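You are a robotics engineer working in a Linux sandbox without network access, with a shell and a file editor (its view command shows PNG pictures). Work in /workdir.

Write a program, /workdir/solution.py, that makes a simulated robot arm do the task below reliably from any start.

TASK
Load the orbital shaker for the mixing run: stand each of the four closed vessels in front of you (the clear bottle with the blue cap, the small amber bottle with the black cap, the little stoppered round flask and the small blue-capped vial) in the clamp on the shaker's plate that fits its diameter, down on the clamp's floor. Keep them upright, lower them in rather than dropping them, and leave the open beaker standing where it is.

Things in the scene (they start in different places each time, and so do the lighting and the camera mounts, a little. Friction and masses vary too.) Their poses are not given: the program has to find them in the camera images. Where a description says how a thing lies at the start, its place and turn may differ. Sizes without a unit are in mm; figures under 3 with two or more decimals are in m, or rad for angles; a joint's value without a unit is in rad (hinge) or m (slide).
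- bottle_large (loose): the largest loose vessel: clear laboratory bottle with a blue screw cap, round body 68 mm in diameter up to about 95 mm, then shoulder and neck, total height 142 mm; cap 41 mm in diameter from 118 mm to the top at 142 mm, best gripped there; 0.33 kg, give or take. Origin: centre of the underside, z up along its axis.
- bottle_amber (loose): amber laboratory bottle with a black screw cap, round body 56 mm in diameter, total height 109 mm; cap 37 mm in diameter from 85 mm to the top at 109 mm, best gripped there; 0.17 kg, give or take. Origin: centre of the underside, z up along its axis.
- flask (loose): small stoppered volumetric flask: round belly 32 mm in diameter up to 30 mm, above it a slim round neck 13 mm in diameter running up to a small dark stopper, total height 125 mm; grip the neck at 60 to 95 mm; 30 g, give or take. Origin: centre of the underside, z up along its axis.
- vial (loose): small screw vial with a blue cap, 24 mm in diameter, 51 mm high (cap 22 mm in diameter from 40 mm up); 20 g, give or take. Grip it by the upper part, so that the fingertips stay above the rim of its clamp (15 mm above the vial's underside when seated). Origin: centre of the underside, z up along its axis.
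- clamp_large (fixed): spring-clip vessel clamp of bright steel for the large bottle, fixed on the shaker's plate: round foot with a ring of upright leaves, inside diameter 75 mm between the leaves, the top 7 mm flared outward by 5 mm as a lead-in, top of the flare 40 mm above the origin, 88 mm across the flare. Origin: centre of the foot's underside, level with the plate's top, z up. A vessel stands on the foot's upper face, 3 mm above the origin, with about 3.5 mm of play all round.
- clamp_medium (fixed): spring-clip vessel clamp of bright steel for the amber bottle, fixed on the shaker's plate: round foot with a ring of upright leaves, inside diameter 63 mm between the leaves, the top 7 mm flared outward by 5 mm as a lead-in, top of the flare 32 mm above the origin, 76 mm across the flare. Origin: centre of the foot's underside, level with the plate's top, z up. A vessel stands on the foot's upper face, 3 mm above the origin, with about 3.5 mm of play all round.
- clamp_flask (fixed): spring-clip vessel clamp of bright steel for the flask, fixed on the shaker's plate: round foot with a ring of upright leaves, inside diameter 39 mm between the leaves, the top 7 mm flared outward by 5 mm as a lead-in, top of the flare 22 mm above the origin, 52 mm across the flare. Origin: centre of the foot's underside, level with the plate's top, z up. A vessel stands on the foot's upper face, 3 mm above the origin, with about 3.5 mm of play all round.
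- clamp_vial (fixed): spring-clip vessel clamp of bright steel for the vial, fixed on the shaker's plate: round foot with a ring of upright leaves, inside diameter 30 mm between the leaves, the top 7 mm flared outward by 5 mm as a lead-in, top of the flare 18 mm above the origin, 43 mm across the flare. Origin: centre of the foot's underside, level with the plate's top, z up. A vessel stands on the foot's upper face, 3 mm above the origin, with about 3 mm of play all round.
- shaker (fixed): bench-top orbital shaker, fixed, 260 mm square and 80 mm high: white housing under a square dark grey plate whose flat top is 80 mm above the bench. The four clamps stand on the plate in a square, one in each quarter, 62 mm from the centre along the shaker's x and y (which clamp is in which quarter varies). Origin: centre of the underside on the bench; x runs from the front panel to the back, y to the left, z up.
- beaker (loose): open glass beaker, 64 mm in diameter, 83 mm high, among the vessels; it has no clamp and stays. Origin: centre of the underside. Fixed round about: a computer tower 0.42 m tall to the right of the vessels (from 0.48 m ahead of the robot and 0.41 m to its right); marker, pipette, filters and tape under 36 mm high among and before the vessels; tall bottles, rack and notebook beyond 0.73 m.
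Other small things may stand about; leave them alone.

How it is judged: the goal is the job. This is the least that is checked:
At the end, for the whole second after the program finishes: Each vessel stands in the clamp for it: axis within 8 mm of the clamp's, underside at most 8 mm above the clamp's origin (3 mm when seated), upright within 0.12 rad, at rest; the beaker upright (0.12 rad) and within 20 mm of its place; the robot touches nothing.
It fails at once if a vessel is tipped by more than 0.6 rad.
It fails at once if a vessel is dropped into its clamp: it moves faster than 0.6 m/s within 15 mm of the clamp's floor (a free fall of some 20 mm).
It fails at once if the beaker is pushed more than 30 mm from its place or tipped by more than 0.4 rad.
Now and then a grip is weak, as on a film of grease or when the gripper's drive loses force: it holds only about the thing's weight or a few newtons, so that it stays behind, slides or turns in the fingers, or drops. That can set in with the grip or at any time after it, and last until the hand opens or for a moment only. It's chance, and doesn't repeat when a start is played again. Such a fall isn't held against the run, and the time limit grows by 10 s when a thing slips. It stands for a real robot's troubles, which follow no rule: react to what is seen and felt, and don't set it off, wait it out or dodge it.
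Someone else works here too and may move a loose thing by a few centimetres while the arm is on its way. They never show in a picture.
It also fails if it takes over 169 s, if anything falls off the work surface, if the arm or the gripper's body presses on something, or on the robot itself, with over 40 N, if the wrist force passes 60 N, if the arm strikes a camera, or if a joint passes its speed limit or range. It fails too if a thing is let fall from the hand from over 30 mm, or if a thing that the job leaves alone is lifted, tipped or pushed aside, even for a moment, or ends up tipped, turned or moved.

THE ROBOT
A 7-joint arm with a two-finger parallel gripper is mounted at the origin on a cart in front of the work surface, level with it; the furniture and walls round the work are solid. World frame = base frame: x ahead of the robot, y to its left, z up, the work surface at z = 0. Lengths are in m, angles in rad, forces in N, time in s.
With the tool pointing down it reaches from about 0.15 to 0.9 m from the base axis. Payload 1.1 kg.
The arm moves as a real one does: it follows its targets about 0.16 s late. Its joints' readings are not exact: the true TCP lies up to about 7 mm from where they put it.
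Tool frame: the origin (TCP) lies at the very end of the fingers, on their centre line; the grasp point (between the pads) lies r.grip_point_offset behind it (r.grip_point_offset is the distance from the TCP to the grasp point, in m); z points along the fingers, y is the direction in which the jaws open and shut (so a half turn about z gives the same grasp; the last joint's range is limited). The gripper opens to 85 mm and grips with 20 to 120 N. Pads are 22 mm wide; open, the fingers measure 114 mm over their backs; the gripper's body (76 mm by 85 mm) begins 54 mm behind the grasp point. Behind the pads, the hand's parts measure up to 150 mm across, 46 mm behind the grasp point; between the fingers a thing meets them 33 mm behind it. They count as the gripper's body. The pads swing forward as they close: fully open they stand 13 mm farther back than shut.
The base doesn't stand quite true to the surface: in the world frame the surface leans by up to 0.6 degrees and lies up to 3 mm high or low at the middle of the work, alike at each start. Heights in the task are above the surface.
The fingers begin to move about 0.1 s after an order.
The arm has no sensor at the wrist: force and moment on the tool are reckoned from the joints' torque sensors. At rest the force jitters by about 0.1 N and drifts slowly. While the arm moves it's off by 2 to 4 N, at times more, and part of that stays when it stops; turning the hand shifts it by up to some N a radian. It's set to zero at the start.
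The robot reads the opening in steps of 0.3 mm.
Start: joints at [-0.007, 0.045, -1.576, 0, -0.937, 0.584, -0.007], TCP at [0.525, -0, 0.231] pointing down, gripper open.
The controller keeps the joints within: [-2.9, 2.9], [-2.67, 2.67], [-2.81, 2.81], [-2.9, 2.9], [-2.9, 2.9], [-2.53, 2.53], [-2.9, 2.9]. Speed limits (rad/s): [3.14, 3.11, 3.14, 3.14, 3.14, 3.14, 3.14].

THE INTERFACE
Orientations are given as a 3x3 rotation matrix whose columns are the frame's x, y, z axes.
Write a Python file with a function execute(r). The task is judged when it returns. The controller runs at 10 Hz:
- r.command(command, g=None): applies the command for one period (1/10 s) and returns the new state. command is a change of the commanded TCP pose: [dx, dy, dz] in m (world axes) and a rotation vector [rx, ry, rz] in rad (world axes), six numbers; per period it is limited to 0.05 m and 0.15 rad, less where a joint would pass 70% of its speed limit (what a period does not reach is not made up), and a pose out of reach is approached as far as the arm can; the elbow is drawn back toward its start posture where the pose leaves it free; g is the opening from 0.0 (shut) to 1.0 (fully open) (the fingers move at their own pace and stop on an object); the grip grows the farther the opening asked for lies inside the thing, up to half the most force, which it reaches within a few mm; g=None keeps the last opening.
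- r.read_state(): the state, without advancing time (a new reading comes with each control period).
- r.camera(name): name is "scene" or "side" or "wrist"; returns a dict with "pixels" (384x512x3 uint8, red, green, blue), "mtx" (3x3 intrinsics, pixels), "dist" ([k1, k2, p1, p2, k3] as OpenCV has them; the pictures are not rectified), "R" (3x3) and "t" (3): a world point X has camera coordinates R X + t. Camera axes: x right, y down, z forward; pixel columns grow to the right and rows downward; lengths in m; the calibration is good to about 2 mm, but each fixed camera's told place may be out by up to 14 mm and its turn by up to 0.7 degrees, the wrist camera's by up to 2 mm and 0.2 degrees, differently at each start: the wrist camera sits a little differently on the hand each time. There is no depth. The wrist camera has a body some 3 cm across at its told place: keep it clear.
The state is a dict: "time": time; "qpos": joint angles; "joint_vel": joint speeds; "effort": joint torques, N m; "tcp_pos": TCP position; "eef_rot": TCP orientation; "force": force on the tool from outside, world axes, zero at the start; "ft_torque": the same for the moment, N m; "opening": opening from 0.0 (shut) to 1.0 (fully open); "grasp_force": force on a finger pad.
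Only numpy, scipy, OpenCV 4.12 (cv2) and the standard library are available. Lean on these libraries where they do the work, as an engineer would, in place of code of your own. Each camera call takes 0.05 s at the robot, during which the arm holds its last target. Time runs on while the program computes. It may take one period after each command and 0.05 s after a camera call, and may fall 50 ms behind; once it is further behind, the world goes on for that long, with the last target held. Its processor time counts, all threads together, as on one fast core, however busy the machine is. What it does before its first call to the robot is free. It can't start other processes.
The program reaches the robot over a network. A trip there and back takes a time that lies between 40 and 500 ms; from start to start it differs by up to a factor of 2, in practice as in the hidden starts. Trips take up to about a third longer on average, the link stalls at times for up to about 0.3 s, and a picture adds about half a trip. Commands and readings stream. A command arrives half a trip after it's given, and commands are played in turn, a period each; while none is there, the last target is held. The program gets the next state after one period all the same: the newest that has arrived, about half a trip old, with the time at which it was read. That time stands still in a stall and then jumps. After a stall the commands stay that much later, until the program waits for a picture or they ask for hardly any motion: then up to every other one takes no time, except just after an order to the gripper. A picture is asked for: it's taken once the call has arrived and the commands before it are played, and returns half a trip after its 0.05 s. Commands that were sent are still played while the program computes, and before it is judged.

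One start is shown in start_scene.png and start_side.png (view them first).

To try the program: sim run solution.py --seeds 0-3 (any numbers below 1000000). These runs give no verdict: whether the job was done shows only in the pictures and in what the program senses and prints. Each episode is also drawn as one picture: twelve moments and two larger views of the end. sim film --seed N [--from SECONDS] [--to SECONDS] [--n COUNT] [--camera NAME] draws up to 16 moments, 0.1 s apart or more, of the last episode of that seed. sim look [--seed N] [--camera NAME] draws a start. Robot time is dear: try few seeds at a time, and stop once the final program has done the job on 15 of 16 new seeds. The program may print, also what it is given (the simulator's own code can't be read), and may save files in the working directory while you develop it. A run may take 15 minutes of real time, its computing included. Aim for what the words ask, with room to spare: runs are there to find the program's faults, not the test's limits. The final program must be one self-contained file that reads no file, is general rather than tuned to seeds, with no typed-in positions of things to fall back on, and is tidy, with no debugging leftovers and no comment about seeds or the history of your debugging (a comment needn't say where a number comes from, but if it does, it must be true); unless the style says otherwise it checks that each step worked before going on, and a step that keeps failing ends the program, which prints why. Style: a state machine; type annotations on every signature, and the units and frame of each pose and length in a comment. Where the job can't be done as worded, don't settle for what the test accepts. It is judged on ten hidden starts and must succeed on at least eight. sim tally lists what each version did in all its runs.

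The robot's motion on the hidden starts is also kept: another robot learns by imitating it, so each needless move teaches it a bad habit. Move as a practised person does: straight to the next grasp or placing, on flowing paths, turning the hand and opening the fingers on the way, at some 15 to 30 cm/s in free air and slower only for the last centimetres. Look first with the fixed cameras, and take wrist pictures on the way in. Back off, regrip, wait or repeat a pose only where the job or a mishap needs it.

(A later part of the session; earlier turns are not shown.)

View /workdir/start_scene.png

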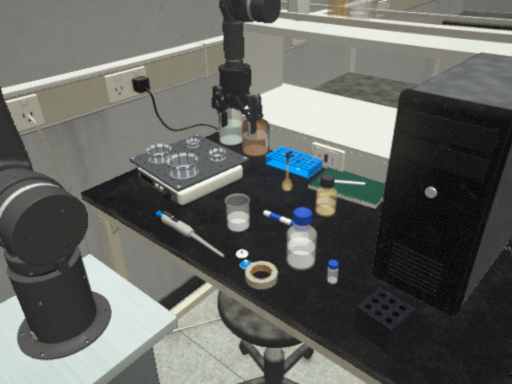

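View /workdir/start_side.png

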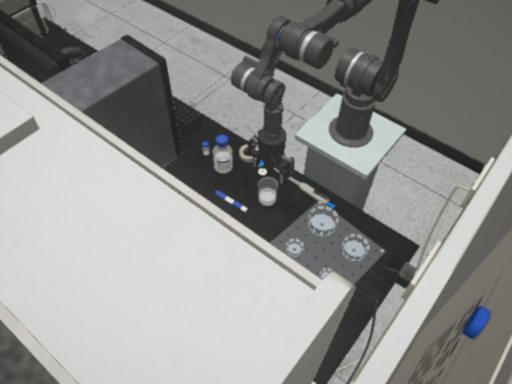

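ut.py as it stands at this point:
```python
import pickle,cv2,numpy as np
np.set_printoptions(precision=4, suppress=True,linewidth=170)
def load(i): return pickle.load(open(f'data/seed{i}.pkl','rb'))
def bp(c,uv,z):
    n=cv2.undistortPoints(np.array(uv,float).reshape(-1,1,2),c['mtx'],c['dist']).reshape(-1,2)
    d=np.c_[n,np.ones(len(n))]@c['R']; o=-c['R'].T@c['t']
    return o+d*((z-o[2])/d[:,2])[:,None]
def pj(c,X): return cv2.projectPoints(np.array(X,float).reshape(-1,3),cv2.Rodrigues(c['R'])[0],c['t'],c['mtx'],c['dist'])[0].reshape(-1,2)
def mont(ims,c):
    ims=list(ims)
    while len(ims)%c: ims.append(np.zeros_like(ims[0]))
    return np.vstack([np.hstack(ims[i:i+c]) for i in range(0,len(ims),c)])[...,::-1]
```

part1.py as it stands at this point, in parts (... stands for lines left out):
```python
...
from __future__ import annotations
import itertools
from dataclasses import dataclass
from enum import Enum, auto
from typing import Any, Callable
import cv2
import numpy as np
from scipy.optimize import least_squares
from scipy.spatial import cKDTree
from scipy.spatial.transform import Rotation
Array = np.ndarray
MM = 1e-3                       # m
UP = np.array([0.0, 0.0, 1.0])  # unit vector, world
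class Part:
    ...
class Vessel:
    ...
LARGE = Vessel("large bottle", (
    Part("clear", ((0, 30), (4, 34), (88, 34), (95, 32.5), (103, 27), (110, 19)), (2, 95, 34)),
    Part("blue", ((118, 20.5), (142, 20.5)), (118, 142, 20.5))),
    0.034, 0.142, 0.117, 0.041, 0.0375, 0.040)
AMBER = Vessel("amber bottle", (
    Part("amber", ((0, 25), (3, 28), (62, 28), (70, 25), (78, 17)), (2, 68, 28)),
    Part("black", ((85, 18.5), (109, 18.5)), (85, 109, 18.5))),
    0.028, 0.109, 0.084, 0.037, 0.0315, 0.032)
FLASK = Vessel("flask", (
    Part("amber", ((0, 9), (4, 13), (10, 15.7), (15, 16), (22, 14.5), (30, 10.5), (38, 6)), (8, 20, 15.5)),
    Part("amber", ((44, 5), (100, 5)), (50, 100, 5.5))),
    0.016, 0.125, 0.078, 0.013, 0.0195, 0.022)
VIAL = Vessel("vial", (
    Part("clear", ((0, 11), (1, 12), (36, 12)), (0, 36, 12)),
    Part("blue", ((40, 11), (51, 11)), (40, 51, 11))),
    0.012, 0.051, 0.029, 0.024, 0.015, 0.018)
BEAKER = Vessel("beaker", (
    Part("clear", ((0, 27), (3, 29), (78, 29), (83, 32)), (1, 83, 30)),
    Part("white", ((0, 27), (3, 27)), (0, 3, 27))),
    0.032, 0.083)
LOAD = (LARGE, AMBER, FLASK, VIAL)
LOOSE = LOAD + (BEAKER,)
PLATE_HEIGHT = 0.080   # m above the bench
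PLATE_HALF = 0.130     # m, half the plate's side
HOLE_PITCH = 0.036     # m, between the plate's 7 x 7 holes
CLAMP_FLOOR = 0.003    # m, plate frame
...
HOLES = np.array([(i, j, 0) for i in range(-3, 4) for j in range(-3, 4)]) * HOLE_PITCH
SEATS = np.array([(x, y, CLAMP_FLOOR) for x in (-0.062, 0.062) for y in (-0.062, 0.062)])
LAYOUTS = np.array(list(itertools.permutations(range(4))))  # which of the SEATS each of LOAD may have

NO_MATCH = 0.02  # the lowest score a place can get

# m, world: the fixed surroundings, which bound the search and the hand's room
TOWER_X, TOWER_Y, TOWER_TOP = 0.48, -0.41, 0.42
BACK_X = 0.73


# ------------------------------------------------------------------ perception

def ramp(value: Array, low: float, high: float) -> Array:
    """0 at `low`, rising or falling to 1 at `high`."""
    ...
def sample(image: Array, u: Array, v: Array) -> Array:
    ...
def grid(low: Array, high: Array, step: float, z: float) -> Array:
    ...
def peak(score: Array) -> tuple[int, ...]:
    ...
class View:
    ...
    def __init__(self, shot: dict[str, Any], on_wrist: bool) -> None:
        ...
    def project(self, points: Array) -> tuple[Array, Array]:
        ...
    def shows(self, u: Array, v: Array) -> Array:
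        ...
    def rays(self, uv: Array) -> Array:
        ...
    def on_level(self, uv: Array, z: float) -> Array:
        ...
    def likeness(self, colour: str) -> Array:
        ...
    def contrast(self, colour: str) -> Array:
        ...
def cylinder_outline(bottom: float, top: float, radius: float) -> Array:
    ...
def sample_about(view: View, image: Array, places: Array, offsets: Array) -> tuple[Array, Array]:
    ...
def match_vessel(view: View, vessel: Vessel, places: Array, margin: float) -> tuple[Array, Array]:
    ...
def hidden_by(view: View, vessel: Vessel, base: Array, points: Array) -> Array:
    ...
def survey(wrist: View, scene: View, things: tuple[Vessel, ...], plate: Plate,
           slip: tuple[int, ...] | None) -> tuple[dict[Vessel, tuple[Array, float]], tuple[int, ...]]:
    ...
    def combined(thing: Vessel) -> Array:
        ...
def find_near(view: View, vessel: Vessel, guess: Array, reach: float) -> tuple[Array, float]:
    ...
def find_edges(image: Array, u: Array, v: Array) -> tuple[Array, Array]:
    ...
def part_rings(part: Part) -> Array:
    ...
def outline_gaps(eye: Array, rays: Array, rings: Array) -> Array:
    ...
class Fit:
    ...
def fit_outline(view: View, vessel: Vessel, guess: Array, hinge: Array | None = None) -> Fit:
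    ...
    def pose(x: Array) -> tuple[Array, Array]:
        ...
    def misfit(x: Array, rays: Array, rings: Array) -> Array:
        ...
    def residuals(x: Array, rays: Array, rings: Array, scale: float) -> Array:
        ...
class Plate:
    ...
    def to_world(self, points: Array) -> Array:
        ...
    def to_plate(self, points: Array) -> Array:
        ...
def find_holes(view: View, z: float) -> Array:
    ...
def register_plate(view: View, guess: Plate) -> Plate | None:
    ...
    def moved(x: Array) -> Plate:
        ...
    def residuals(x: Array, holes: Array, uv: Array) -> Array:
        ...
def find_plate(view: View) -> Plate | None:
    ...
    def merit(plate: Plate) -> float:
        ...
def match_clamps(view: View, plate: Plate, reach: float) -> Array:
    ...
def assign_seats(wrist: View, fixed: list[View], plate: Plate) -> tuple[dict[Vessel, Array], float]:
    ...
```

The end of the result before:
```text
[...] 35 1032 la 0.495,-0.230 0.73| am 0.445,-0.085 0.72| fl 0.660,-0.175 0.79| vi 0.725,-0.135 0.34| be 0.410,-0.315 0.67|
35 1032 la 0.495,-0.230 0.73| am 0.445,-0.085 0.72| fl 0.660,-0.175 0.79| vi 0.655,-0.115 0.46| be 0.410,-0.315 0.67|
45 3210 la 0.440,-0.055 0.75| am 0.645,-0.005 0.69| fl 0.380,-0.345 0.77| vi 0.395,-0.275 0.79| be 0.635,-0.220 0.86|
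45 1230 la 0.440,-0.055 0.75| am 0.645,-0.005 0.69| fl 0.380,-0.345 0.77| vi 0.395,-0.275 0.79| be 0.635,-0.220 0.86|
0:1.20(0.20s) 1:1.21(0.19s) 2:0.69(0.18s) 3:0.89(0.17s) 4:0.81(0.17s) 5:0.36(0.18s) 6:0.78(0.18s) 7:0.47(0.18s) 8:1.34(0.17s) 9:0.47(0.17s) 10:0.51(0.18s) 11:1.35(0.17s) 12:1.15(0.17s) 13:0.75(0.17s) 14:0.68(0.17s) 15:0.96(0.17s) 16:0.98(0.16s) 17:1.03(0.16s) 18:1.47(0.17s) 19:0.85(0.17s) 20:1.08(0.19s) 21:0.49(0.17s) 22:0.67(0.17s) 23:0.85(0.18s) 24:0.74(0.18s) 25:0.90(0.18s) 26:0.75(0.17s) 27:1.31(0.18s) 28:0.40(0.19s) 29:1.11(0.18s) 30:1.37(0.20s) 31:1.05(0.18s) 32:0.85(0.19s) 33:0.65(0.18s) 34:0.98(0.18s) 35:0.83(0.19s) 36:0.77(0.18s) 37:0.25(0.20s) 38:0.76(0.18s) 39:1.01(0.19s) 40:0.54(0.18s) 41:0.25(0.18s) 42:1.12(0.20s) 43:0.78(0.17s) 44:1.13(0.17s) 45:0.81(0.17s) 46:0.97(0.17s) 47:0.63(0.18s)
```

```bash
cd /workdir; python3 - <<'E'
from ut import *
d=load(28)
a=cv2.resize(d['scene']['pixels'][0:150,170:320],None,fx=5,fy=5,interpolation=cv2.INTER_CUBIC)
b=cv2.resize(d['side']['pixels'][10:160,200:350],None,fx=5,fy=5,interpolation=cv2.INTER_CUBIC)
for im,n,o in ((a,'scene',(170,0)),(b,'side',(200,10))):
    for z in (.2,.25,.3,.35):
        for y in (0,-.05,-.1,-.15):
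            p=(pj(d[n],[.525,y,.231+z])[0]-o)*5+2; cv2.circle(im,tuple(p.astype(int)),3,(255,0,0) if z!=.3 else (0,255,0),-1)
cv2.imwrite('m.png',(255*(mont([a,b],2)/255)**.7).astype(np.uint8))
E
```

View /workdir/m.png

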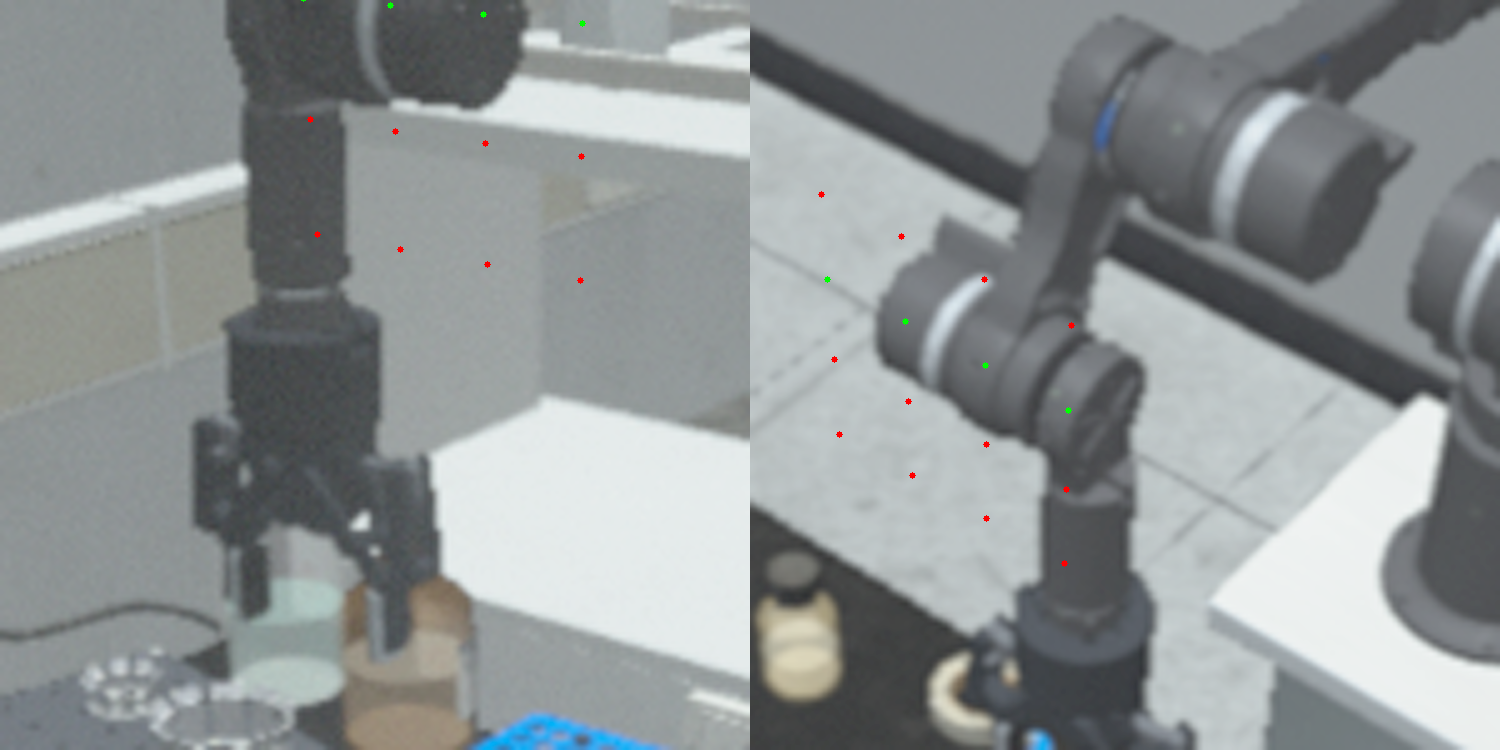

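```bash
cd /workdir; cat > part2.py <<'E'


# -------------------------------------------------------------------- planning
# A pose is (x, y, z, yaw, lean): the TCP in m, world; the hand's turn about the vertical and
# its lean about the jaws' axis, in rad.  The pads are upright at every such pose.

PERIOD = 0.1       # s per command
JAW_SPAN = 0.085   # m, fully open
SPEED = 0.28       # m/s in free air
TURN_RATE = 1.1    # rad/s
BERTH = 0.028      # m kept from things in passing


def hand_frame(pose: Array) -> Array:
    """Axes (..., 3, 3; world) of the hand at `pose`: x to the camera's side, y along the jaws, z up the arm."""
    return Rotation.from_euler("ZY", pose[..., 3:].reshape(-1, 2)).as_matrix().reshape(pose.shape[:-1] + (3, 3))


def hand_balls(poses: Array, gap: float, held: Vessel | None) -> tuple[Array, Array]:
    """Balls that cover hand, camera, wrist and load at each of `poses`, with the jaws `gap` (m)
    apart: centres (n, balls, 3; m, world) and radii (m)."""
    half = gap / 2 / MM
    finger = [(half + 6, 11, 11), (half + 8, 30, 13), (half + 18, 48, 15), (44 + 0.28 * half, 68, 20), (48, 95, 20)]
    hand = np.array([(0, side * y, z, r) for y, z, r in finger for side in (-1, 1)]  # mm, hand axes: x, y, z, radius
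                    + [(0, 0, 105, 44), (0, 0, 145, 44), (0, 0, 200, 32), (0, 0, 245, 32), (72, -12, 142, 24),
                       (0, 0, 295, 42)]) * MM
    centres = poses[:, None, :3] + hand[:, :3] @ hand_frame(poses).transpose(0, 2, 1)
    right = np.cross(centres[:, -1], UP)  # the wrist's drive sticks out to the right of the arm
    right /= np.linalg.norm(right, axis=1, keepdims=True)
    extra = [(centres[:, -1] + right * out, 0.042) for out in (0.045, 0.088)]
    if held is not None:
        extra += [(poses[:, :3] + UP * (z - held.grip_height), held.radius)
                  for z in np.linspace(0.5 * held.radius, 0.7 * held.grip_height, 3)]
    return (np.concatenate([centres, np.stack([c for c, _ in extra], axis=1)], axis=1),
            np.r_[hand[:, 3], [r for _, r in extra]])


def solid_distance(*outside: Array) -> Array:
    """Signed distance (m) to a solid, from the distances (m) beyond its faces that meet at right angles."""
    deepest = outside[0]
    for beyond in outside[1:]:
        deepest = np.maximum(deepest, beyond)
    return np.sqrt(sum(np.maximum(beyond, 0) ** 2 for beyond in outside)) + np.minimum(deepest, 0)


@dataclass
class Obstacles:
    plate: Plate
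    posts: list[tuple[float, float, float, float]]  # upright cylinders: x, y, top, radius; m, world

    def distances(self, points: Array) -> Array:
        """Signed distance (m) from each of `points` (m, world) to each obstacle, along a new first axis."""
        x, y, z = np.ascontiguousarray(np.moveaxis(points, -1, 0), np.float32)
        px, py, pz = np.ascontiguousarray(np.moveaxis(self.plate.to_plate(points), -1, 0), np.float32)
        return np.array([solid_distance(np.abs(px) - PLATE_HALF, np.abs(py) - PLATE_HALF, pz),
                         solid_distance(TOWER_X - x, y - TOWER_Y, z - TOWER_TOP),
                         SHELF_X - x]
                        + [solid_distance(np.sqrt((x - a) ** 2 + (y - b) ** 2) - radius, z - top)
                           for a, b, top, radius in np.array(self.posts, np.float32)])


def choose_attitude(tcp: Array, start: Array, leans: tuple[float, ...], gap: float,
                    obstacles: Obstacles) -> tuple[Array, float]:
    """The pose at `tcp` (m, world) that has room round and above it, with the jaws `gap` (m) apart,
    for the least turn from the pose `start`; and that room (m).  `leans` (rad) are the leans allowed."""
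    bearing = np.arctan2(tcp[1], tcp[0])
    yaws = start[3] + np.arange(-24, 25) * 0.15
    poses = np.array([(*tcp, yaw, lean) for yaw in yaws[np.abs(yaws - bearing) < 2.5] for lean in leans])
    centres, radii = hand_balls(poses, gap, None)
    column = centres + UP * np.array([0.0, 0.03, 0.06])[:, None, None, None]
    room = (obstacles.distances(column) - radii).min(axis=(1, 3))
    cost = ((np.maximum(0.022 - room, 0) / 0.008) ** 2).sum(axis=0)
    cost += np.abs(poses[:, 3] - start[3]) + 0.6 * (poses[:, 3] - bearing) ** 2 + 4 * np.abs(poses[:, 4])
    best = int(cost.argmin())
    return poses[best], float(room[:, best].min())


def smooth_path(poses: Array, times: Array, blend: float) -> Array:
    """One pose per period along `poses`, reached at `times` (s), with ends and corners blended over `blend` (s)."""
    fine = 5
    count, taps = max(int(np.ceil(times[-1] / PERIOD)), 1) * fine, int(round(blend / PERIOD)) * fine
    clock = np.arange(-taps, count + taps + 1) * times[-1] / count
    kernel = np.sin(np.linspace(0, np.pi, taps + 3)[1:-1])
    return np.transpose([np.convolve(np.interp(clock, times, column), kernel / kernel.sum(), "valid")
                         for column in poses.T])[fine::fine]


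def travel_times(poses: Array, speed: float) -> Array:
    """When (s) each of `poses` is reached at `speed` (m/s), turning no faster than TURN_RATE."""
    steps = np.diff(poses, axis=0)
    return np.r_[0, np.cumsum(np.maximum(np.linalg.norm(steps[:, :3], axis=1) / speed,
                                         np.linalg.norm(steps[:, 3:], axis=1) / TURN_RATE) + 1e-6)]


def plan_transit(start: Array, goal: Array, rise: float, gap: float, held: Vessel | None,
                 obstacles: Obstacles) -> Array:
    """The shortest flowing path from the pose `start` to the pose `goal` that first rises by at least
    `rise` (m) and passes over or round the obstacles, with the jaws `gap` (m) apart."""
    along = np.linspace(0, 1, 24)
    levels = np.arange(min(start[2] + rise, goal[2]), 0.42, 0.012)  # m, world
    slopes = np.r_[goal[2] - start[2] - rise, np.linspace(-0.3, 0.3, 61)]  # m over the whole crossing
    routes = []
    for bow in (0.0, -0.04, 0.04, -0.08):  # m along x at mid way
        cross = start + along[:, None] * (goal - start)
        cross[:, 0] += bow * np.sin(np.pi * along)
        centres, radii = hand_balls(cross, gap, held)
        wanted = np.minimum(obstacles.distances(centres[[0, -1]]).min(axis=1) - 0.003, radii + BERTH)
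        wanted[1:3] = np.minimum(wanted[1:3], radii + 0.012)  # the tower and the shelf stay where they are
        raised = centres + UP * (levels[:, None] - cross[:, 2])[..., None, None]
        blocked = (obstacles.distances(raised) < wanted[:, None, None]).any(axis=(0, 3))
        floor = np.where(blocked, levels[:, None] + 0.008, 0.0).max(axis=0)
        floor[[0, -1]] = start[2] + rise, goal[2]
        firsts = (floor - slopes[:, None] * along).max(axis=1)
        span = np.linalg.norm(np.diff(cross[:, :2], axis=0), axis=1).sum()
        lengths = 2 * firsts + slopes + np.hypot(span, slopes) + 0.3 * abs(bow) + blocked[-1].sum()
        best = int(lengths.argmin())
        cross[:, 2] = firsts[best] + slopes[best] * along
        cross[:, 2] = np.minimum(cross[:, 2], floor.max())
        routes.append((lengths[best], np.vstack([start, cross, goal])))
        if not blocked.any():
            break
    route = min(routes, key=lambda r: r[0])[1]
    return smooth_path(route, travel_times(route, SPEED), 0.6)


# ----------------------------------------------------------------------- robot

class Arm:
    """The robot, commanded by poses."""

    def __init__(self, robot: Any) -> None:
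        self.robot = robot
        self.state = robot.read_state()
        self.frame = np.asarray(self.state["eef_rot"]) * (1, -1, -1)  # hand axes as commanded, world
        self.pose = np.r_[self.state["tcp_pos"], np.arctan2(self.frame[1, 0], self.frame[0, 0]), 0.0]
        self.gap = JAW_SPAN * self.state["opening"]                    # m, as commanded
        self._mount: tuple[Array, Array] | None = None                 # TCP (m) and hand axes, camera frame

    def step(self, pose: Array, gap: float | None = None) -> None:
        """Command `pose`, and the jaws `gap` (m) apart, for one period."""
        frame = hand_frame(pose)
        turn = Rotation.from_matrix(frame @ self.frame.T).as_rotvec()
        order = None if gap is None or gap == self.gap else float(np.clip(gap / JAW_SPAN, 0, 1))
        self.state = self.robot.command(np.r_[pose[:3] - self.pose[:3], turn], order)
        self.pose, self.frame = pose.copy(), frame
        self.gap = self.gap if gap is None else gap

    def follow(self, path: Array, gap: float | None = None, stop: Callable[[], bool] | None = None) -> bool:
        """Follow `path`, easing the jaws to `gap` (m) on the way.  False if `stop` cut it short."""
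        first = self.gap
        for pose, share in zip(path, ramp(np.linspace(0, 1, len(path)), 0.3, 0.7)):
            self.step(pose, None if gap is None else first + (gap - first) * share)
            if stop is not None and stop():
                return False
        return True

    def glide(self, poses: list[Array], speed: float, stop: Callable[[], bool] | None = None) -> bool:
        """Move through `poses` at `speed` (m/s)."""
        route = np.vstack([self.pose, *poses])
        return self.follow(smooth_path(route, travel_times(route, speed), 0.4), stop=stop)

    def look(self, name: str = "wrist") -> View:
        view = View(self.robot.camera(name), name == "wrist")
        self.state = self.robot.read_state()
        if name == "wrist" and self._mount is None:  # the first picture is taken at rest
            self._mount = view.rot @ (self.pose[:3] - view.eye), view.rot @ self.frame
        return view

    def hand_in(self, view: View) -> tuple[Array, Array]:
        """TCP (m, world) and hand axes at the moment of a wrist picture."""
        return view.eye + view.rot.T @ self._mount[0], view.rot.T @ self._mount[1]

    @property
    def tcp(self) -> Array:
        """m, world, as last read."""
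        return np.asarray(self.state["tcp_pos"])

    @property
    def lift_force(self) -> float:
        """N upward on the tool."""
        return float(self.state["force"][2])

    @property
    def width(self) -> float:
        """m between the pads, as last read."""
        return JAW_SPAN * self.state["opening"]


def raised(pose: Array, height: float) -> Array:
    """`pose` moved up by `height` (m)."""
    return pose + (0, 0, height, 0, 0)
E
cat > part3.py <<'E'


# --------------------------------------------------------------- state machine

class State(Enum):
    SURVEY = auto()
    CHOOSE = auto()
    APPROACH = auto()
    SIGHT = auto()
    GRASP = auto()
    CARRY = auto()
    INSERT = auto()
    RELEASE = auto()
    WITHDRAW = auto()
    DONE = auto()


class GiveUp(Exception):
    """A step keeps failing."""


LEANS = (0.0, 0.07, -0.07, 0.14, -0.14, 0.21, -0.21, 0.28)  # rad
JAW_PLAY = 0.028


class Loader:
    def __init__(self, robot: Any) -> None:
        self.arm = Arm(robot)
        self.standing = {}
        self.loaded = []
        self.rise = 0.0

    def say(self, text: str) -> None:
        print(f"{self.arm.state['time']:5.1f} s  {text}")

    def run(self) -> None:
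        state = State.SURVEY
        while state is not State.DONE:
            state = getattr(self, state.name.lower())()

    def obstacles(self, without: Vessel | None) -> Obstacles:
        posts = []
        for vessel in LOAD:
            x, y, z = self.plate.to_world(self.seats[vessel])
            posts.append((x, y, z - CLAMP_FLOOR + vessel.clamp_height, vessel.clamp_radius + 0.007))
        bases = {**self.standing, **{v: self.plate.to_world(self.seats[v]) for v in self.loaded}}
        for thing, (x, y, z) in bases.items():
            if thing is not without:
                posts += [(x, y, z + thing.parts[0].profile[-1][0] * MM, thing.radius),
                          (x, y, z + thing.height, thing.grip_width / 2 + 0.001)]
        return Obstacles(self.plate, posts)

    def grasp_pose(self, vessel: Vessel) -> tuple[Array, float]:
        return choose_attitude(self.standing[vessel] + UP * vessel.grip_height, self.arm.pose, LEANS,
                               vessel.grip_width + JAW_PLAY, self.obstacles(vessel))

    def survey(self) -> State:
        scene, side, wrist = (self.arm.look(name) for name in ("scene", "side", "wrist"))
        self.plate = find_plate(wrist)
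        self.seats, margin = assign_seats(wrist, [scene, side], self.plate)
        found, self.slip = survey(wrist, scene, LOOSE, self.plate, None)
        self.standing = {t: base + UP * (self.plate.centre[2] - PLATE_HEIGHT) for t, (base, _) in found.items()}
        return State.CHOOSE

    def choose(self) -> State:
        waiting = [v for v in LOAD if v not in self.loaded]
        if not waiting:
            return State.WITHDRAW
        self.vessel = max(waiting, key=lambda v: self.plate.to_world(self.seats[v])[1] + 20 * min(self.grasp_pose(v)[1], 0.012))
        return State.APPROACH

    def approach(self) -> State:
        v = self.vessel
        pose, room = self.grasp_pose(v)
        self.say(f"{v.name} {pose.round(3)} room {room:.3f}")
        hover = raised(pose, v.height - v.grip_height + 0.04)
        gap = v.grip_width + JAW_PLAY
        self.arm.follow(plan_transit(self.arm.pose, hover, self.rise, max(gap, self.arm.gap), None, self.obstacles(None)), gap)
        self.rise = 0.0
        return State.SIGHT

    def sight(self) -> State:
        v = self.vessel
        view = self.arm.look()
        guess, score = find_near(view, v, self.standing[v], 0.072)
        fit = fit_outline(view, v, guess)
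        self.say(f"A {score:.2f} sup {fit.support:.2f} moved {((fit.base - self.standing[v]) / MM).round(1)} fit {((fit.base - guess) / MM).round(1)}")
        NOTE("A", v.name, fit.base)
        self.standing[v] = fit.base
        return State.GRASP

    def grasp(self) -> State:
        v, arm = self.vessel, self.arm
        pose = np.r_[self.standing[v] + UP * (v.grip_height + 0.014) - 0.014 * arm.frame[:, 2], arm.pose[3:]]
        arm.glide([raised(pose, v.height - v.grip_height + 0.022), pose], 0.13)
        for _ in range(4):
            arm.step(pose, v.grip_width - 0.008)
        view = arm.look()
        tcp, frame = arm.hand_in(view)
        fit = fit_outline(view, v, self.standing[v])
        self.hold = (fit.base - tcp) @ frame
        self.say(f"B sup {fit.support:.2f} moved {((fit.base - self.standing[v]) / MM).round(1)} hold {(self.hold / MM).round(1)} w {arm.width / MM:.1f} F {arm.state['grasp_force']:.0f} z {fit.base[2]/MM:.1f}")
        NOTE("B", v.name, fit.base)
        return State.CARRY

    def carry(self) -> State:
        v, arm = self.vessel, self.arm
        seat = self.plate.to_world(self.seats[v])
        pose, room = choose_attitude(seat + UP * v.grip_height, arm.pose, (arm.pose[4],), v.grip_width + 0.02, self.obstacles(v))
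        pose[:3] = seat - hand_frame(pose) @ self.hold
        arm.follow(plan_transit(arm.pose, raised(pose, v.clamp_height + 0.015), 0.06, v.grip_width, v, self.obstacles(v)))
        return State.INSERT

    def insert(self) -> State:
        v, arm = self.vessel, self.arm
        view = arm.look()
        tcp, frame = arm.hand_in(view)
        old = self.plate.to_world(self.seats[v])
        self.plate = register_plate(view, self.plate) or self.plate
        seat = self.plate.to_world(self.seats[v])
        fit = fit_outline(view, v, tcp + frame @ self.hold, frame[:, 1])
        NOTE("C", v.name, fit.base)
        self.say(f"C seat moved {((seat - old) / MM).round(1)} sup {fit.support:.2f} slid {(((fit.base - tcp) @ frame - self.hold) / MM).round(1)} tilt {fit.tilt:.3f} w {arm.width / MM:.1f} F {arm.state['grasp_force']:.0f} yaw {arm.pose[3]:.2f}")
        if arm.width < v.grip_width - 0.005:
            arm.look("scene"); self.say("LOST")
            return State.DONE
        pose = np.r_[seat - arm.frame @ self.hold, arm.pose[3:]]
        arm.glide([raised(pose, v.clamp_height + 0.004), raised(pose, 0.004)], 0.07)
        f0 = arm.lift_force
        arm.glide([raised(pose, -0.002)], 0.008, stop=lambda: arm.lift_force - f0 > 8)
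        for _ in range(4):
            arm.step(arm.pose)
        NOTE("seat", v.name, pose)
        return State.RELEASE

    def release(self) -> State:
        v, arm = self.vessel, self.arm
        for _ in range(3):
            arm.step(arm.pose, v.grip_width + 0.02)
        view = arm.look()
        seat = self.plate.to_world(self.seats[v])
        fit = fit_outline(view, v, seat)
        NOTE("D", v.name, fit.base)
        p2 = register_plate(view, self.plate)
        self.say(f"D sup {fit.support:.2f} off {((fit.base - seat) / MM).round(1)} seat moved {p2 and ((p2.to_world(self.seats[v]) - seat) / MM).round(1)}")
        self.loaded.append(v)
        del self.standing[v]
        self.rise = v.height - v.grip_height + 0.03
        return State.CHOOSE

    def withdraw(self) -> State:
        self.arm.glide([raised(self.arm.pose, self.rise + 0.02)], 0.2)
        return State.DONE


def execute(r: Any) -> None:
    Loader(r).run()
E
cat > devtail.py <<'E'

import pickle as _pk, os as _os, time as _tm, traceback as _tb
_L={'log':[],'pics':[],'notes':[]}
def NOTE(*a): _L['notes'].append((len(_L['pics'])-1,len(_L['log']))+a)
class _Rec:
    def __init__(s,r): s.r=r; s.grip_point_offset=r.grip_point_offset; s.p=np.array(r.read_state()['tcp_pos']); s.t=_tm.process_time()
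    def read_state(s): return s.r.read_state()
    def command(s,c,g=None):
        dt=_tm.process_time()-s.t
        st=s.r.command(c,g); s.p=s.p+c[:3]; _L['log'].append((s.p,g,st,dt)); s.t=_tm.process_time(); return st
    def camera(s,n):
        c=s.r.camera(n); _L['pics'].append((n,c,s.r.read_state())); s.t=_tm.process_time(); return c
_ex=execute
def execute(r):
    np.set_printoptions(suppress=True)
    try: _ex(_Rec(r))
    except Exception: print(_tb.format_exc())
    finally:
        n='data/tmp%d.pkl'%int.from_bytes(_os.urandom(4)); _pk.dump(_L,open(n,'wb')); print(n)
E
cat > go.sh <<'E'
#!/bin/bash
cat part1.py part2.py part3.py devtail.py $2 > dev.py
sim run dev.py --seeds $1 > o.txt
python3 - <<'P'
import re,os
for l in open('o.txt'):
    m=re.match(r'seed (\d+)',l)
    if m: s=m[1]
    m=re.search(r'data/tmp\d+.pkl',l)
    if m: os.rename(m[0],f'data/run{s}.pkl')
    else: print(l.rstrip().replace('(forces smoothed over 0.04 s; joint_speed as a share of its limit)',''))
P
E
chmod +x go.sh; sed -i 's/^BACK_X = 0.73/BACK_X, SHELF_X = 0.73, 0.79/' part1.py; ./go.sh 0-1
```

```text
seed 0: ran (44.57 s, 0.23 s of it while the program computed)
  peaks : {'wrist_N': 26.59, 'joint_speed': 0.19}
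  printed:
      0.8 s  large bottle [ 0.59  -0.02   0.123 -0.     0.   ] room 0.051
      2.3 s  A 0.66 sup 1.74 moved [-3.3 -3.4 -6.9] fit [-5.3  1.6 -6.9]
      4.1 s  B sup 1.74 moved [ 0.7 -0.5  1. ] hold [  -0.1   -0.5 -117.2] w 41.7 F 58 z 0.2
      6.8 s  C seat moved [-3.   2.  -1.5] sup 1.70 slid [ 4.7  0.2 -3. ] tilt -0.056 w 41.5 F 58 yaw -0.00
     10.3 s  D sup 1.49 off [-5.3 -0.7 -6.1] seat moved [ 0.2 -0.2  0.2]
     10.3 s  vial [ 0.435 -0.365  0.035  0.15   0.   ] room 0.017
     13.8 s  A 0.43 sup 2.37 moved [ 3.4 -2.8 -3.3] fit [-6.6 -0.8 -3.3]
     15.6 s  B sup 1.91 moved [-2.1 -0.9 -3.4] hold [ -2.7  -0.  -33.3] w 20.2 F 60 z -0.5
     19.5 s  C seat moved [ 0.7 -0.8  0.1] sup 1.82 slid [ 0.1 -0.  -1.8] tilt -0.014 w 20.2 F 59 yaw 0.15
     22.6 s  D sup 1.60 off [-0.3 -0.9 -4.4] seat moved [ 0.1 -0.2 -0.1]
     22.6 s  amber bottle [ 0.66  -0.145  0.09   0.15   0.   ] room 0.033
     25.4 s  A 0.65 sup 1.11 moved [-2.  -1.3 -4.1] fit [-4.  -0.3 -4.1]
     27.3 s  B sup 0.88 moved [3.  0.4 6.2] hold [  2.4   0.4 -78.9] w 36.7 F 58 z 8.3
     30.0 s  C seat moved [ 0.8 -0.6  1.2] sup 1.52 slid [ -1.5  -0.6 -10.4] tilt -0.056 w 36.4 F 57 yaw 0.15
     32.8 s  D sup 1.48 off [-2.7 -1.2 -0.1] seat moved [ 0.1 -0.2 -0.3]
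     32.8 s  flask [ 0.48  -0.085  0.084  0.15   0.   ] room 0.017
     34.9 s  A 0.65 sup 1.47 moved [-1.9 -2.9 -2.9] fit [-7.9  0.1 -2.9]
     36.7 s  B sup 1.61 moved [-0.6 -0.3 -2.3] hold [ -1.3   0.1 -81.2] w 11.1 F 59 z 1.0
     39.0 s  C seat moved [ 0.4  0.2 -0.3] sup 2.02 slid [-1.3 -0.  -3. ] tilt 0.002 w 11.1 F 58 yaw 0.15
     42.2 s  D sup 1.64 off [-0.8 -0.6 -4.1] seat moved [ 0.  -0.2  0. ]
seed 1: ran (44.02 s, 0.28 s of it while the program computed)
  peaks : {'wrist_N': 29.81, 'joint_speed': 0.2}
  printed:
      0.6 s  large bottle [ 0.62  -0.275  0.122 -0.45  -0.07 ] room 0.021
      2.9 s  A 0.48 sup 1.73 moved [ 1.4 -4.5 -6.6] fit [-5.6  2.5 -6.6]
      4.5 s  B sup 1.61 moved [-0.7  1.5 -1.3] hold [ -11.8    1.9 -119.1] w 42.0 F 58 z -2.6
      8.0 s  C seat moved [-2.6  2.6 -1.2] sup 1.67 slid [ 4.4 -0.3 -1.1] tilt -0.033 w 41.7 F 58 yaw -0.30
     11.4 s  D sup 1.61 off [-3.1 -1.4 -5.5] seat moved [ 0.1 -0.3  0.6]
     11.4 s  amber bottle [ 0.5    0.03   0.089 -0.3    0.   ] room 0.029
     13.7 s  A 0.58 sup 1.54 moved [-4.6  3.7 -2.8] fit [-3.6  1.7 -2.8]
     15.4 s  B sup 1.27 moved [ 1.   2.1 -0.8] hold [ -0.3   2.  -85.9] w 36.2 F 58 z 1.7
     17.8 s  C seat moved [ 0.1 -0.7  1. ] sup 1.54 slid [ 3.2 -0.8  0. ] tilt -0.030 w 35.9 F 58 yaw -0.30
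     21.1 s  D sup 1.61 off [ 1.1 -0.  -0.6] seat moved [ 0.2 -0.3  0. ]
     21.1 s  flask [ 0.485 -0.34   0.083 -0.45  -0.21 ] room 0.017
     24.5 s  A 0.54 sup 0.94 moved [ 2.8 -3.  -1. ] fit [-6.2  5.  -1. ]
     26.3 s  B sup 1.16 moved [1.7 0.4 1.9] hold [-18.2   1.  -75. ] w 11.1 F 59 z 6.2
     29.5 s  C seat moved [1.5 0.2 0.2] sup 1.18 slid [-2.1  0.2 -1.4] tilt 0.011 w 11.1 F 59 yaw -0.45
     32.4 s  D sup 1.32 off [ 1.9  2.7 -4.9] seat moved [-0.1 -0.2 -0.3]
     32.4 s  vial [ 0.46  -0.075  0.034 -0.45   0.   ] room 0.087
     34.9 s  A 0.67 sup 1.86 moved [ 1.5  0.5 -5.9] fit [-2.5 -0.5 -5.9]
     36.5 s  B sup 1.92 moved [-0.1  2.2 -2. ] hold [ -1.8   2.  -31.9] w 20.7 F 60 z -2.6
     38.7 s  C seat moved [ 0.4 -1.2  0.5] sup 1.92 slid [-1.1 -0.  -0.2] tilt 0.025 w 20.7 F 59 yaw -0.45
     41.7 s  D sup 1.97 off [-1.2 -0.7 -5.1] seat moved [ 0.1 -0.2 -0.1]
seed 0 drawn, picture: /workdir/pics/film_51_0.png
seed 1 drawn, picture: /workdir/pics/film_51_1.png
2 run
```

View /workdir/pics/film_51_1.png

```bash
cd /workdir; cat > t2.py <<'E'
from ut import *
import sys
from part1 import *
V={v.name:v for v in LOOSE}
def run(i): return pickle.load(open(f'data/run{i}.pkl','rb'))
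def overlay(view,v,base,size=400):
    box=np.array([(a,b,z) for a in (-1,1) for b in (-1,1) for z in (0,1)])*(v.radius,v.radius,v.height)
    u,w=view.project(base+box); h=int(max(np.ptp(u),np.ptp(w))*1.0)+8; c=np.array([u.min()+u.max(),w.min()+w.max()])/2
    g=(np.arange(size)-size/2)*h/size; U,W=np.meshgrid(c[0]+g,c[1]+g)
    im=cv2.remap(view.pixels,U.astype('f'),W.astype('f'),cv2.INTER_CUBIC); im=(255*(im/255)**.8).astype(np.uint8)
    rays=view.rays(np.c_[U.ravel(),W.ravel()])
    for p in v.parts:
        m=(outline_gaps(view.eye-base,rays,part_rings(p)).min(1)<0).reshape(size,size).astype(np.uint8)
        cv2.drawContours(im,cv2.findContours(m,0,1)[0],-1,(255,0,0),1)
    return im
if __name__=='__main__':
    L=run(sys.argv[1]);ims=[]
    for pi,li,tag,n,b in L['notes']:
        if tag=='seat':
            print(n)
            for p,g,s,dt in L['log'][li-14:li+2]: print('  cmd %.1f'%((p[2]-b[2])*1e3),((s['tcp_pos']-b[:3])*1e3).round(1),s['force'].round(1))
        else: ims.append(overlay(View(L['pics'][pi][1],True),V[n],b))
    cv2.imwrite('m.png',mont(ims,4))
E
python3 t2.py 0
```

View /workdir/m.png

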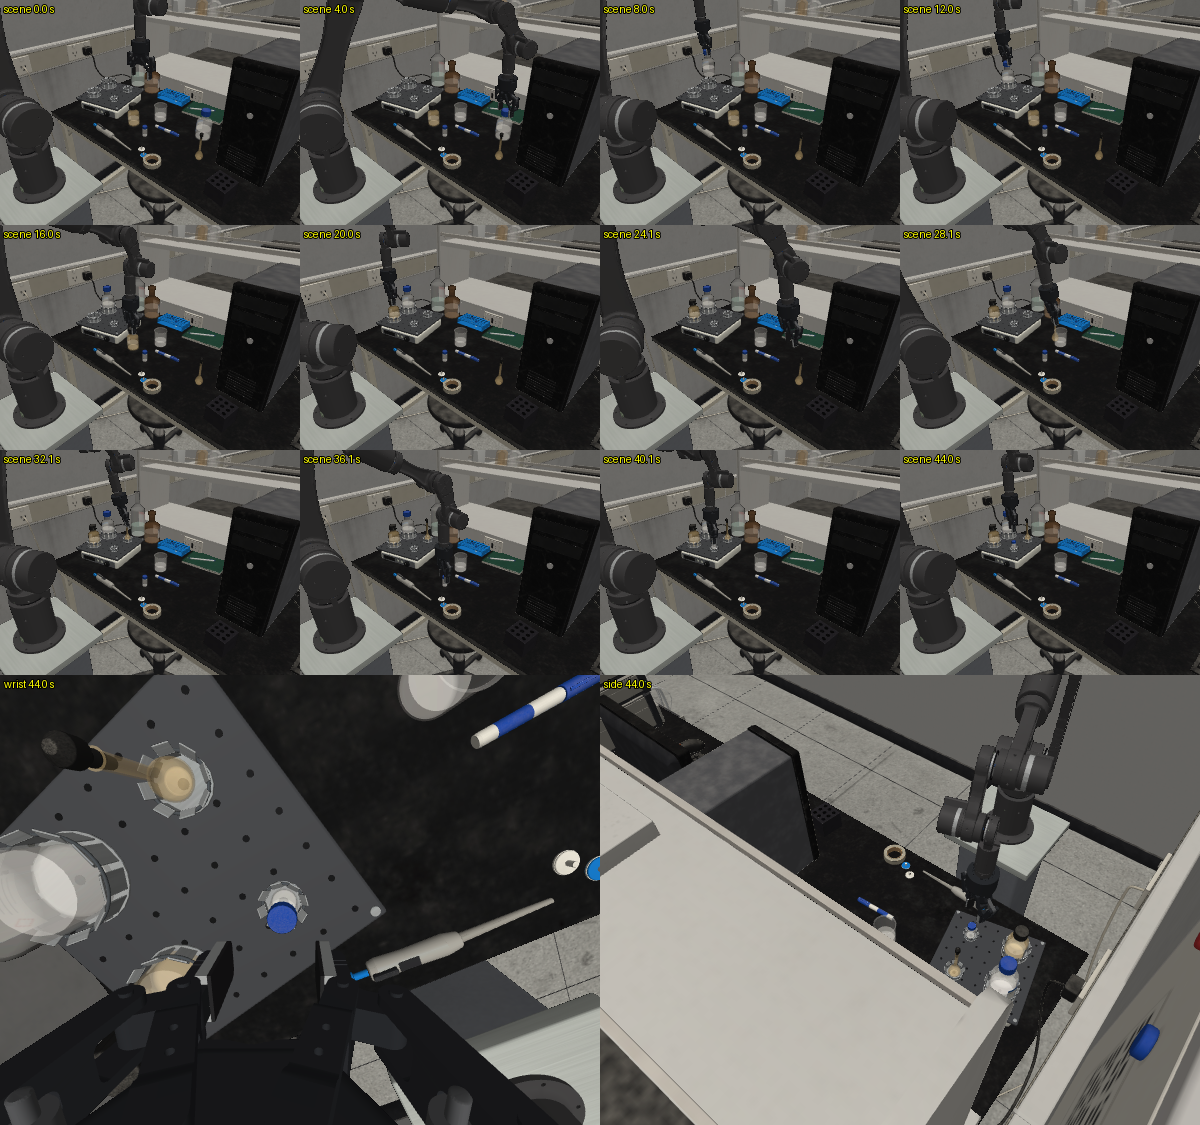

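```text
large bottle
  cmd 3.2 [ 0.3 -0.1  5.3] [-2.3 -0.5 -1.6]
  cmd 2.5 [ 0.4 -0.1  5. ] [-2.5 -0.5 -1.9]
  cmd 1.8 [ 0.5 -0.   4.7] [-2.2  0.1 -2.1]
  cmd 1.0 [ 0.5 -0.   4.3] [-2.2 -0.4 -2.2]
  cmd 0.3 [ 0.5 -0.   3.8] [-1.6  0.  -2.5]
  cmd -0.5 [ 0.4 -0.   2.9] [-1.7  0.5 -2.7]
  cmd -1.2 [ 0.4 -0.   2.1] [-2.3 -0.  -2.7]
  cmd -1.7 [ 0.4 -0.   1.6] [-2.6 -0.5 -2.8]
  cmd -1.9 [ 0.4 -0.   0.6] [-2.4 -0.3 -3.1]
  cmd -2.0 [ 0.4 -0.   0.1] [-2.4 -0.7 -2.6]
  cmd -2.0 [ 0.4 -0.1 -0.7] [-1.4  0.  -2.2]
  cmd -2.0 [ 0.4 -0.1 -1. ] [-1.7 -0.2 -3. ]
  cmd -2.0 [ 0.4 -0.1 -1.2] [-1.4 -0.4 -3.2]
  cmd -2.0 [ 0.4 -0.1 -1.3] [-1.5 -0.5 -3. ]
  cmd -2.0 [ 0.4 -0.1 -1.3] [-1.9 -0.5 -3. ]
  cmd -2.0 [ 0.4 -0.1 -1.3] [-1.5 -0.6 -2.9]
vial
  cmd 3.2 [0.  0.7 5.3] [ 0.7  0.6 -1.6]
  cmd 2.5 [0.2 0.8 5. ] [ 0.2  1.1 -0.9]
  cmd 1.8 [0.3 0.7 4.8] [ 0.   0.6 -0.7]
  cmd 1.0 [0.3 0.4 4.2] [-0.6  1.3 -1.1]
  cmd 0.3 [0.3 0.3 3.8] [-0.7  0.8 -1. ]
  cmd -0.5 [0.4 0.1 2.7] [-1.5  1.  -0.2]
  cmd -1.2 [ 0.4 -0.   1.9] [-1.2  1.3  0.2]
  cmd -1.7 [ 0.4 -0.1  1.3] [-1.7  1.6  1.1]
  cmd -1.9 [ 0.4 -0.2  0.4] [-1.6  2.3 -0.2]
  cmd -2.0 [ 0.4 -0.1 -0.2] [-1.1  2.1 -1.4]
  cmd -2.0 [ 0.4 -0.2 -0.7] [-1.   2.  -1.6]
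  cmd -2.0 [ 0.4 -0.2 -1.1] [-0.9  2.2 -1.7]
  cmd -2.0 [ 0.4 -0.2 -1.2] [-0.7  2.2 -1.4]
  cmd -2.0 [ 0.4 -0.1 -1.3] [-0.8  2.3 -1.1]
  cmd -2.0 [ 0.5 -0.1 -1.3] [-0.9  2.4 -1.1]
  cmd -2.0 [ 0.5 -0.1 -1.3] [-1.   2.4 -1.2]
amber bottle
  cmd 4.5 [-0.1  0.6 32.5] [-2.6 -0.7 -0.2]
  cmd 4.0 [-0.1  0.5 24.8] [-1.  -0.4 -2.4]
  cmd 3.9 [-0.1  0.5 17.5] [-2.5  0.9 -1.8]
  cmd 3.7 [-0.2  0.5 12.8] [-0.3  1.  -2.5]
  cmd 3.2 [-0.2  0.5  7.4] [-0.3  0.1 -4.1]
  cmd 2.5 [-0.   0.5  5.5] [-0.7  0.8 -2.7]
  cmd 1.8 [0.3 0.4 4.9] [-1.   0.4 -2.7]
  cmd 1.0 [0.4 0.2 4.6] [-1.6  0.3 -2.5]
  cmd 0.3 [0.5 0.1 4.2] [-2.2  0.4  1.9]
  cmd -0.5 [0.8 0.1 4.2] [-3.2 -0.1  7.4]
  cmd -0.5 [0.8 0.1 4.2] [-3.5 -0.3  9.1]
  cmd -0.5 [0.8 0.1 4.2] [-3.5 -0.3  9.1]
  cmd -0.5 [1.2 0.2 4.2] [-5.2 -0.7 19.3]
  cmd -0.5 [1.3 0.2 4.2] [-5.9 -0.9 20.9]
  cmd -0.5 [1.4 0.2 4.2] [-6.1 -0.9 21.3]
  cmd -0.5 [1.4 0.2 4.2] [-6.2 -0.6 21.7]
flask
  cmd 3.2 [0.3 0.2 5.1] [-1.5  0.6 -1.8]
  cmd 2.5 [0.5 0.2 4.9] [-1.8  0.4 -1.5]
  cmd 1.8 [0.5 0.2 4.7] [-1.7  0.9 -1.1]
  cmd 1.0 [0.5 0.2 4.4] [-1.8  1.5 -1. ]
  cmd 0.3 [0.4 0.2 3.4] [-0.9  2.4 -1.1]
  cmd -0.5 [0.4 0.2 2.8] [-1.1  1.8  0.3]
  cmd -1.2 [0.3 0.2 2. ] [-2.   2.  -0.8]
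  cmd -1.7 [0.3 0.2 1.2] [-3.   2.8  0.2]
  cmd -1.9 [0.4 0.1 0.4] [-3.   1.9  0.2]
  cmd -2.0 [ 0.4 -0.  -0.3] [-2.3  2.1 -0.3]
  cmd -2.0 [ 0.4 -0.  -0.7] [-1.3  1.9 -0.8]
  cmd -2.0 [ 0.4 -0.  -1.2] [-1.1  1.4 -0.6]
  cmd -2.0 [ 0.4 -0.  -1.2] [-1.2  1.5 -0.8]
  cmd -2.0 [ 0.4 -0.  -1.3] [-1.   1.8 -0.7]
  cmd -2.0 [ 0.4 -0.  -1.3] [-1.   2.  -0.9]
  cmd -2.0 [ 0.4 -0.  -1.3] [-1.2  1.9 -1. ]
```

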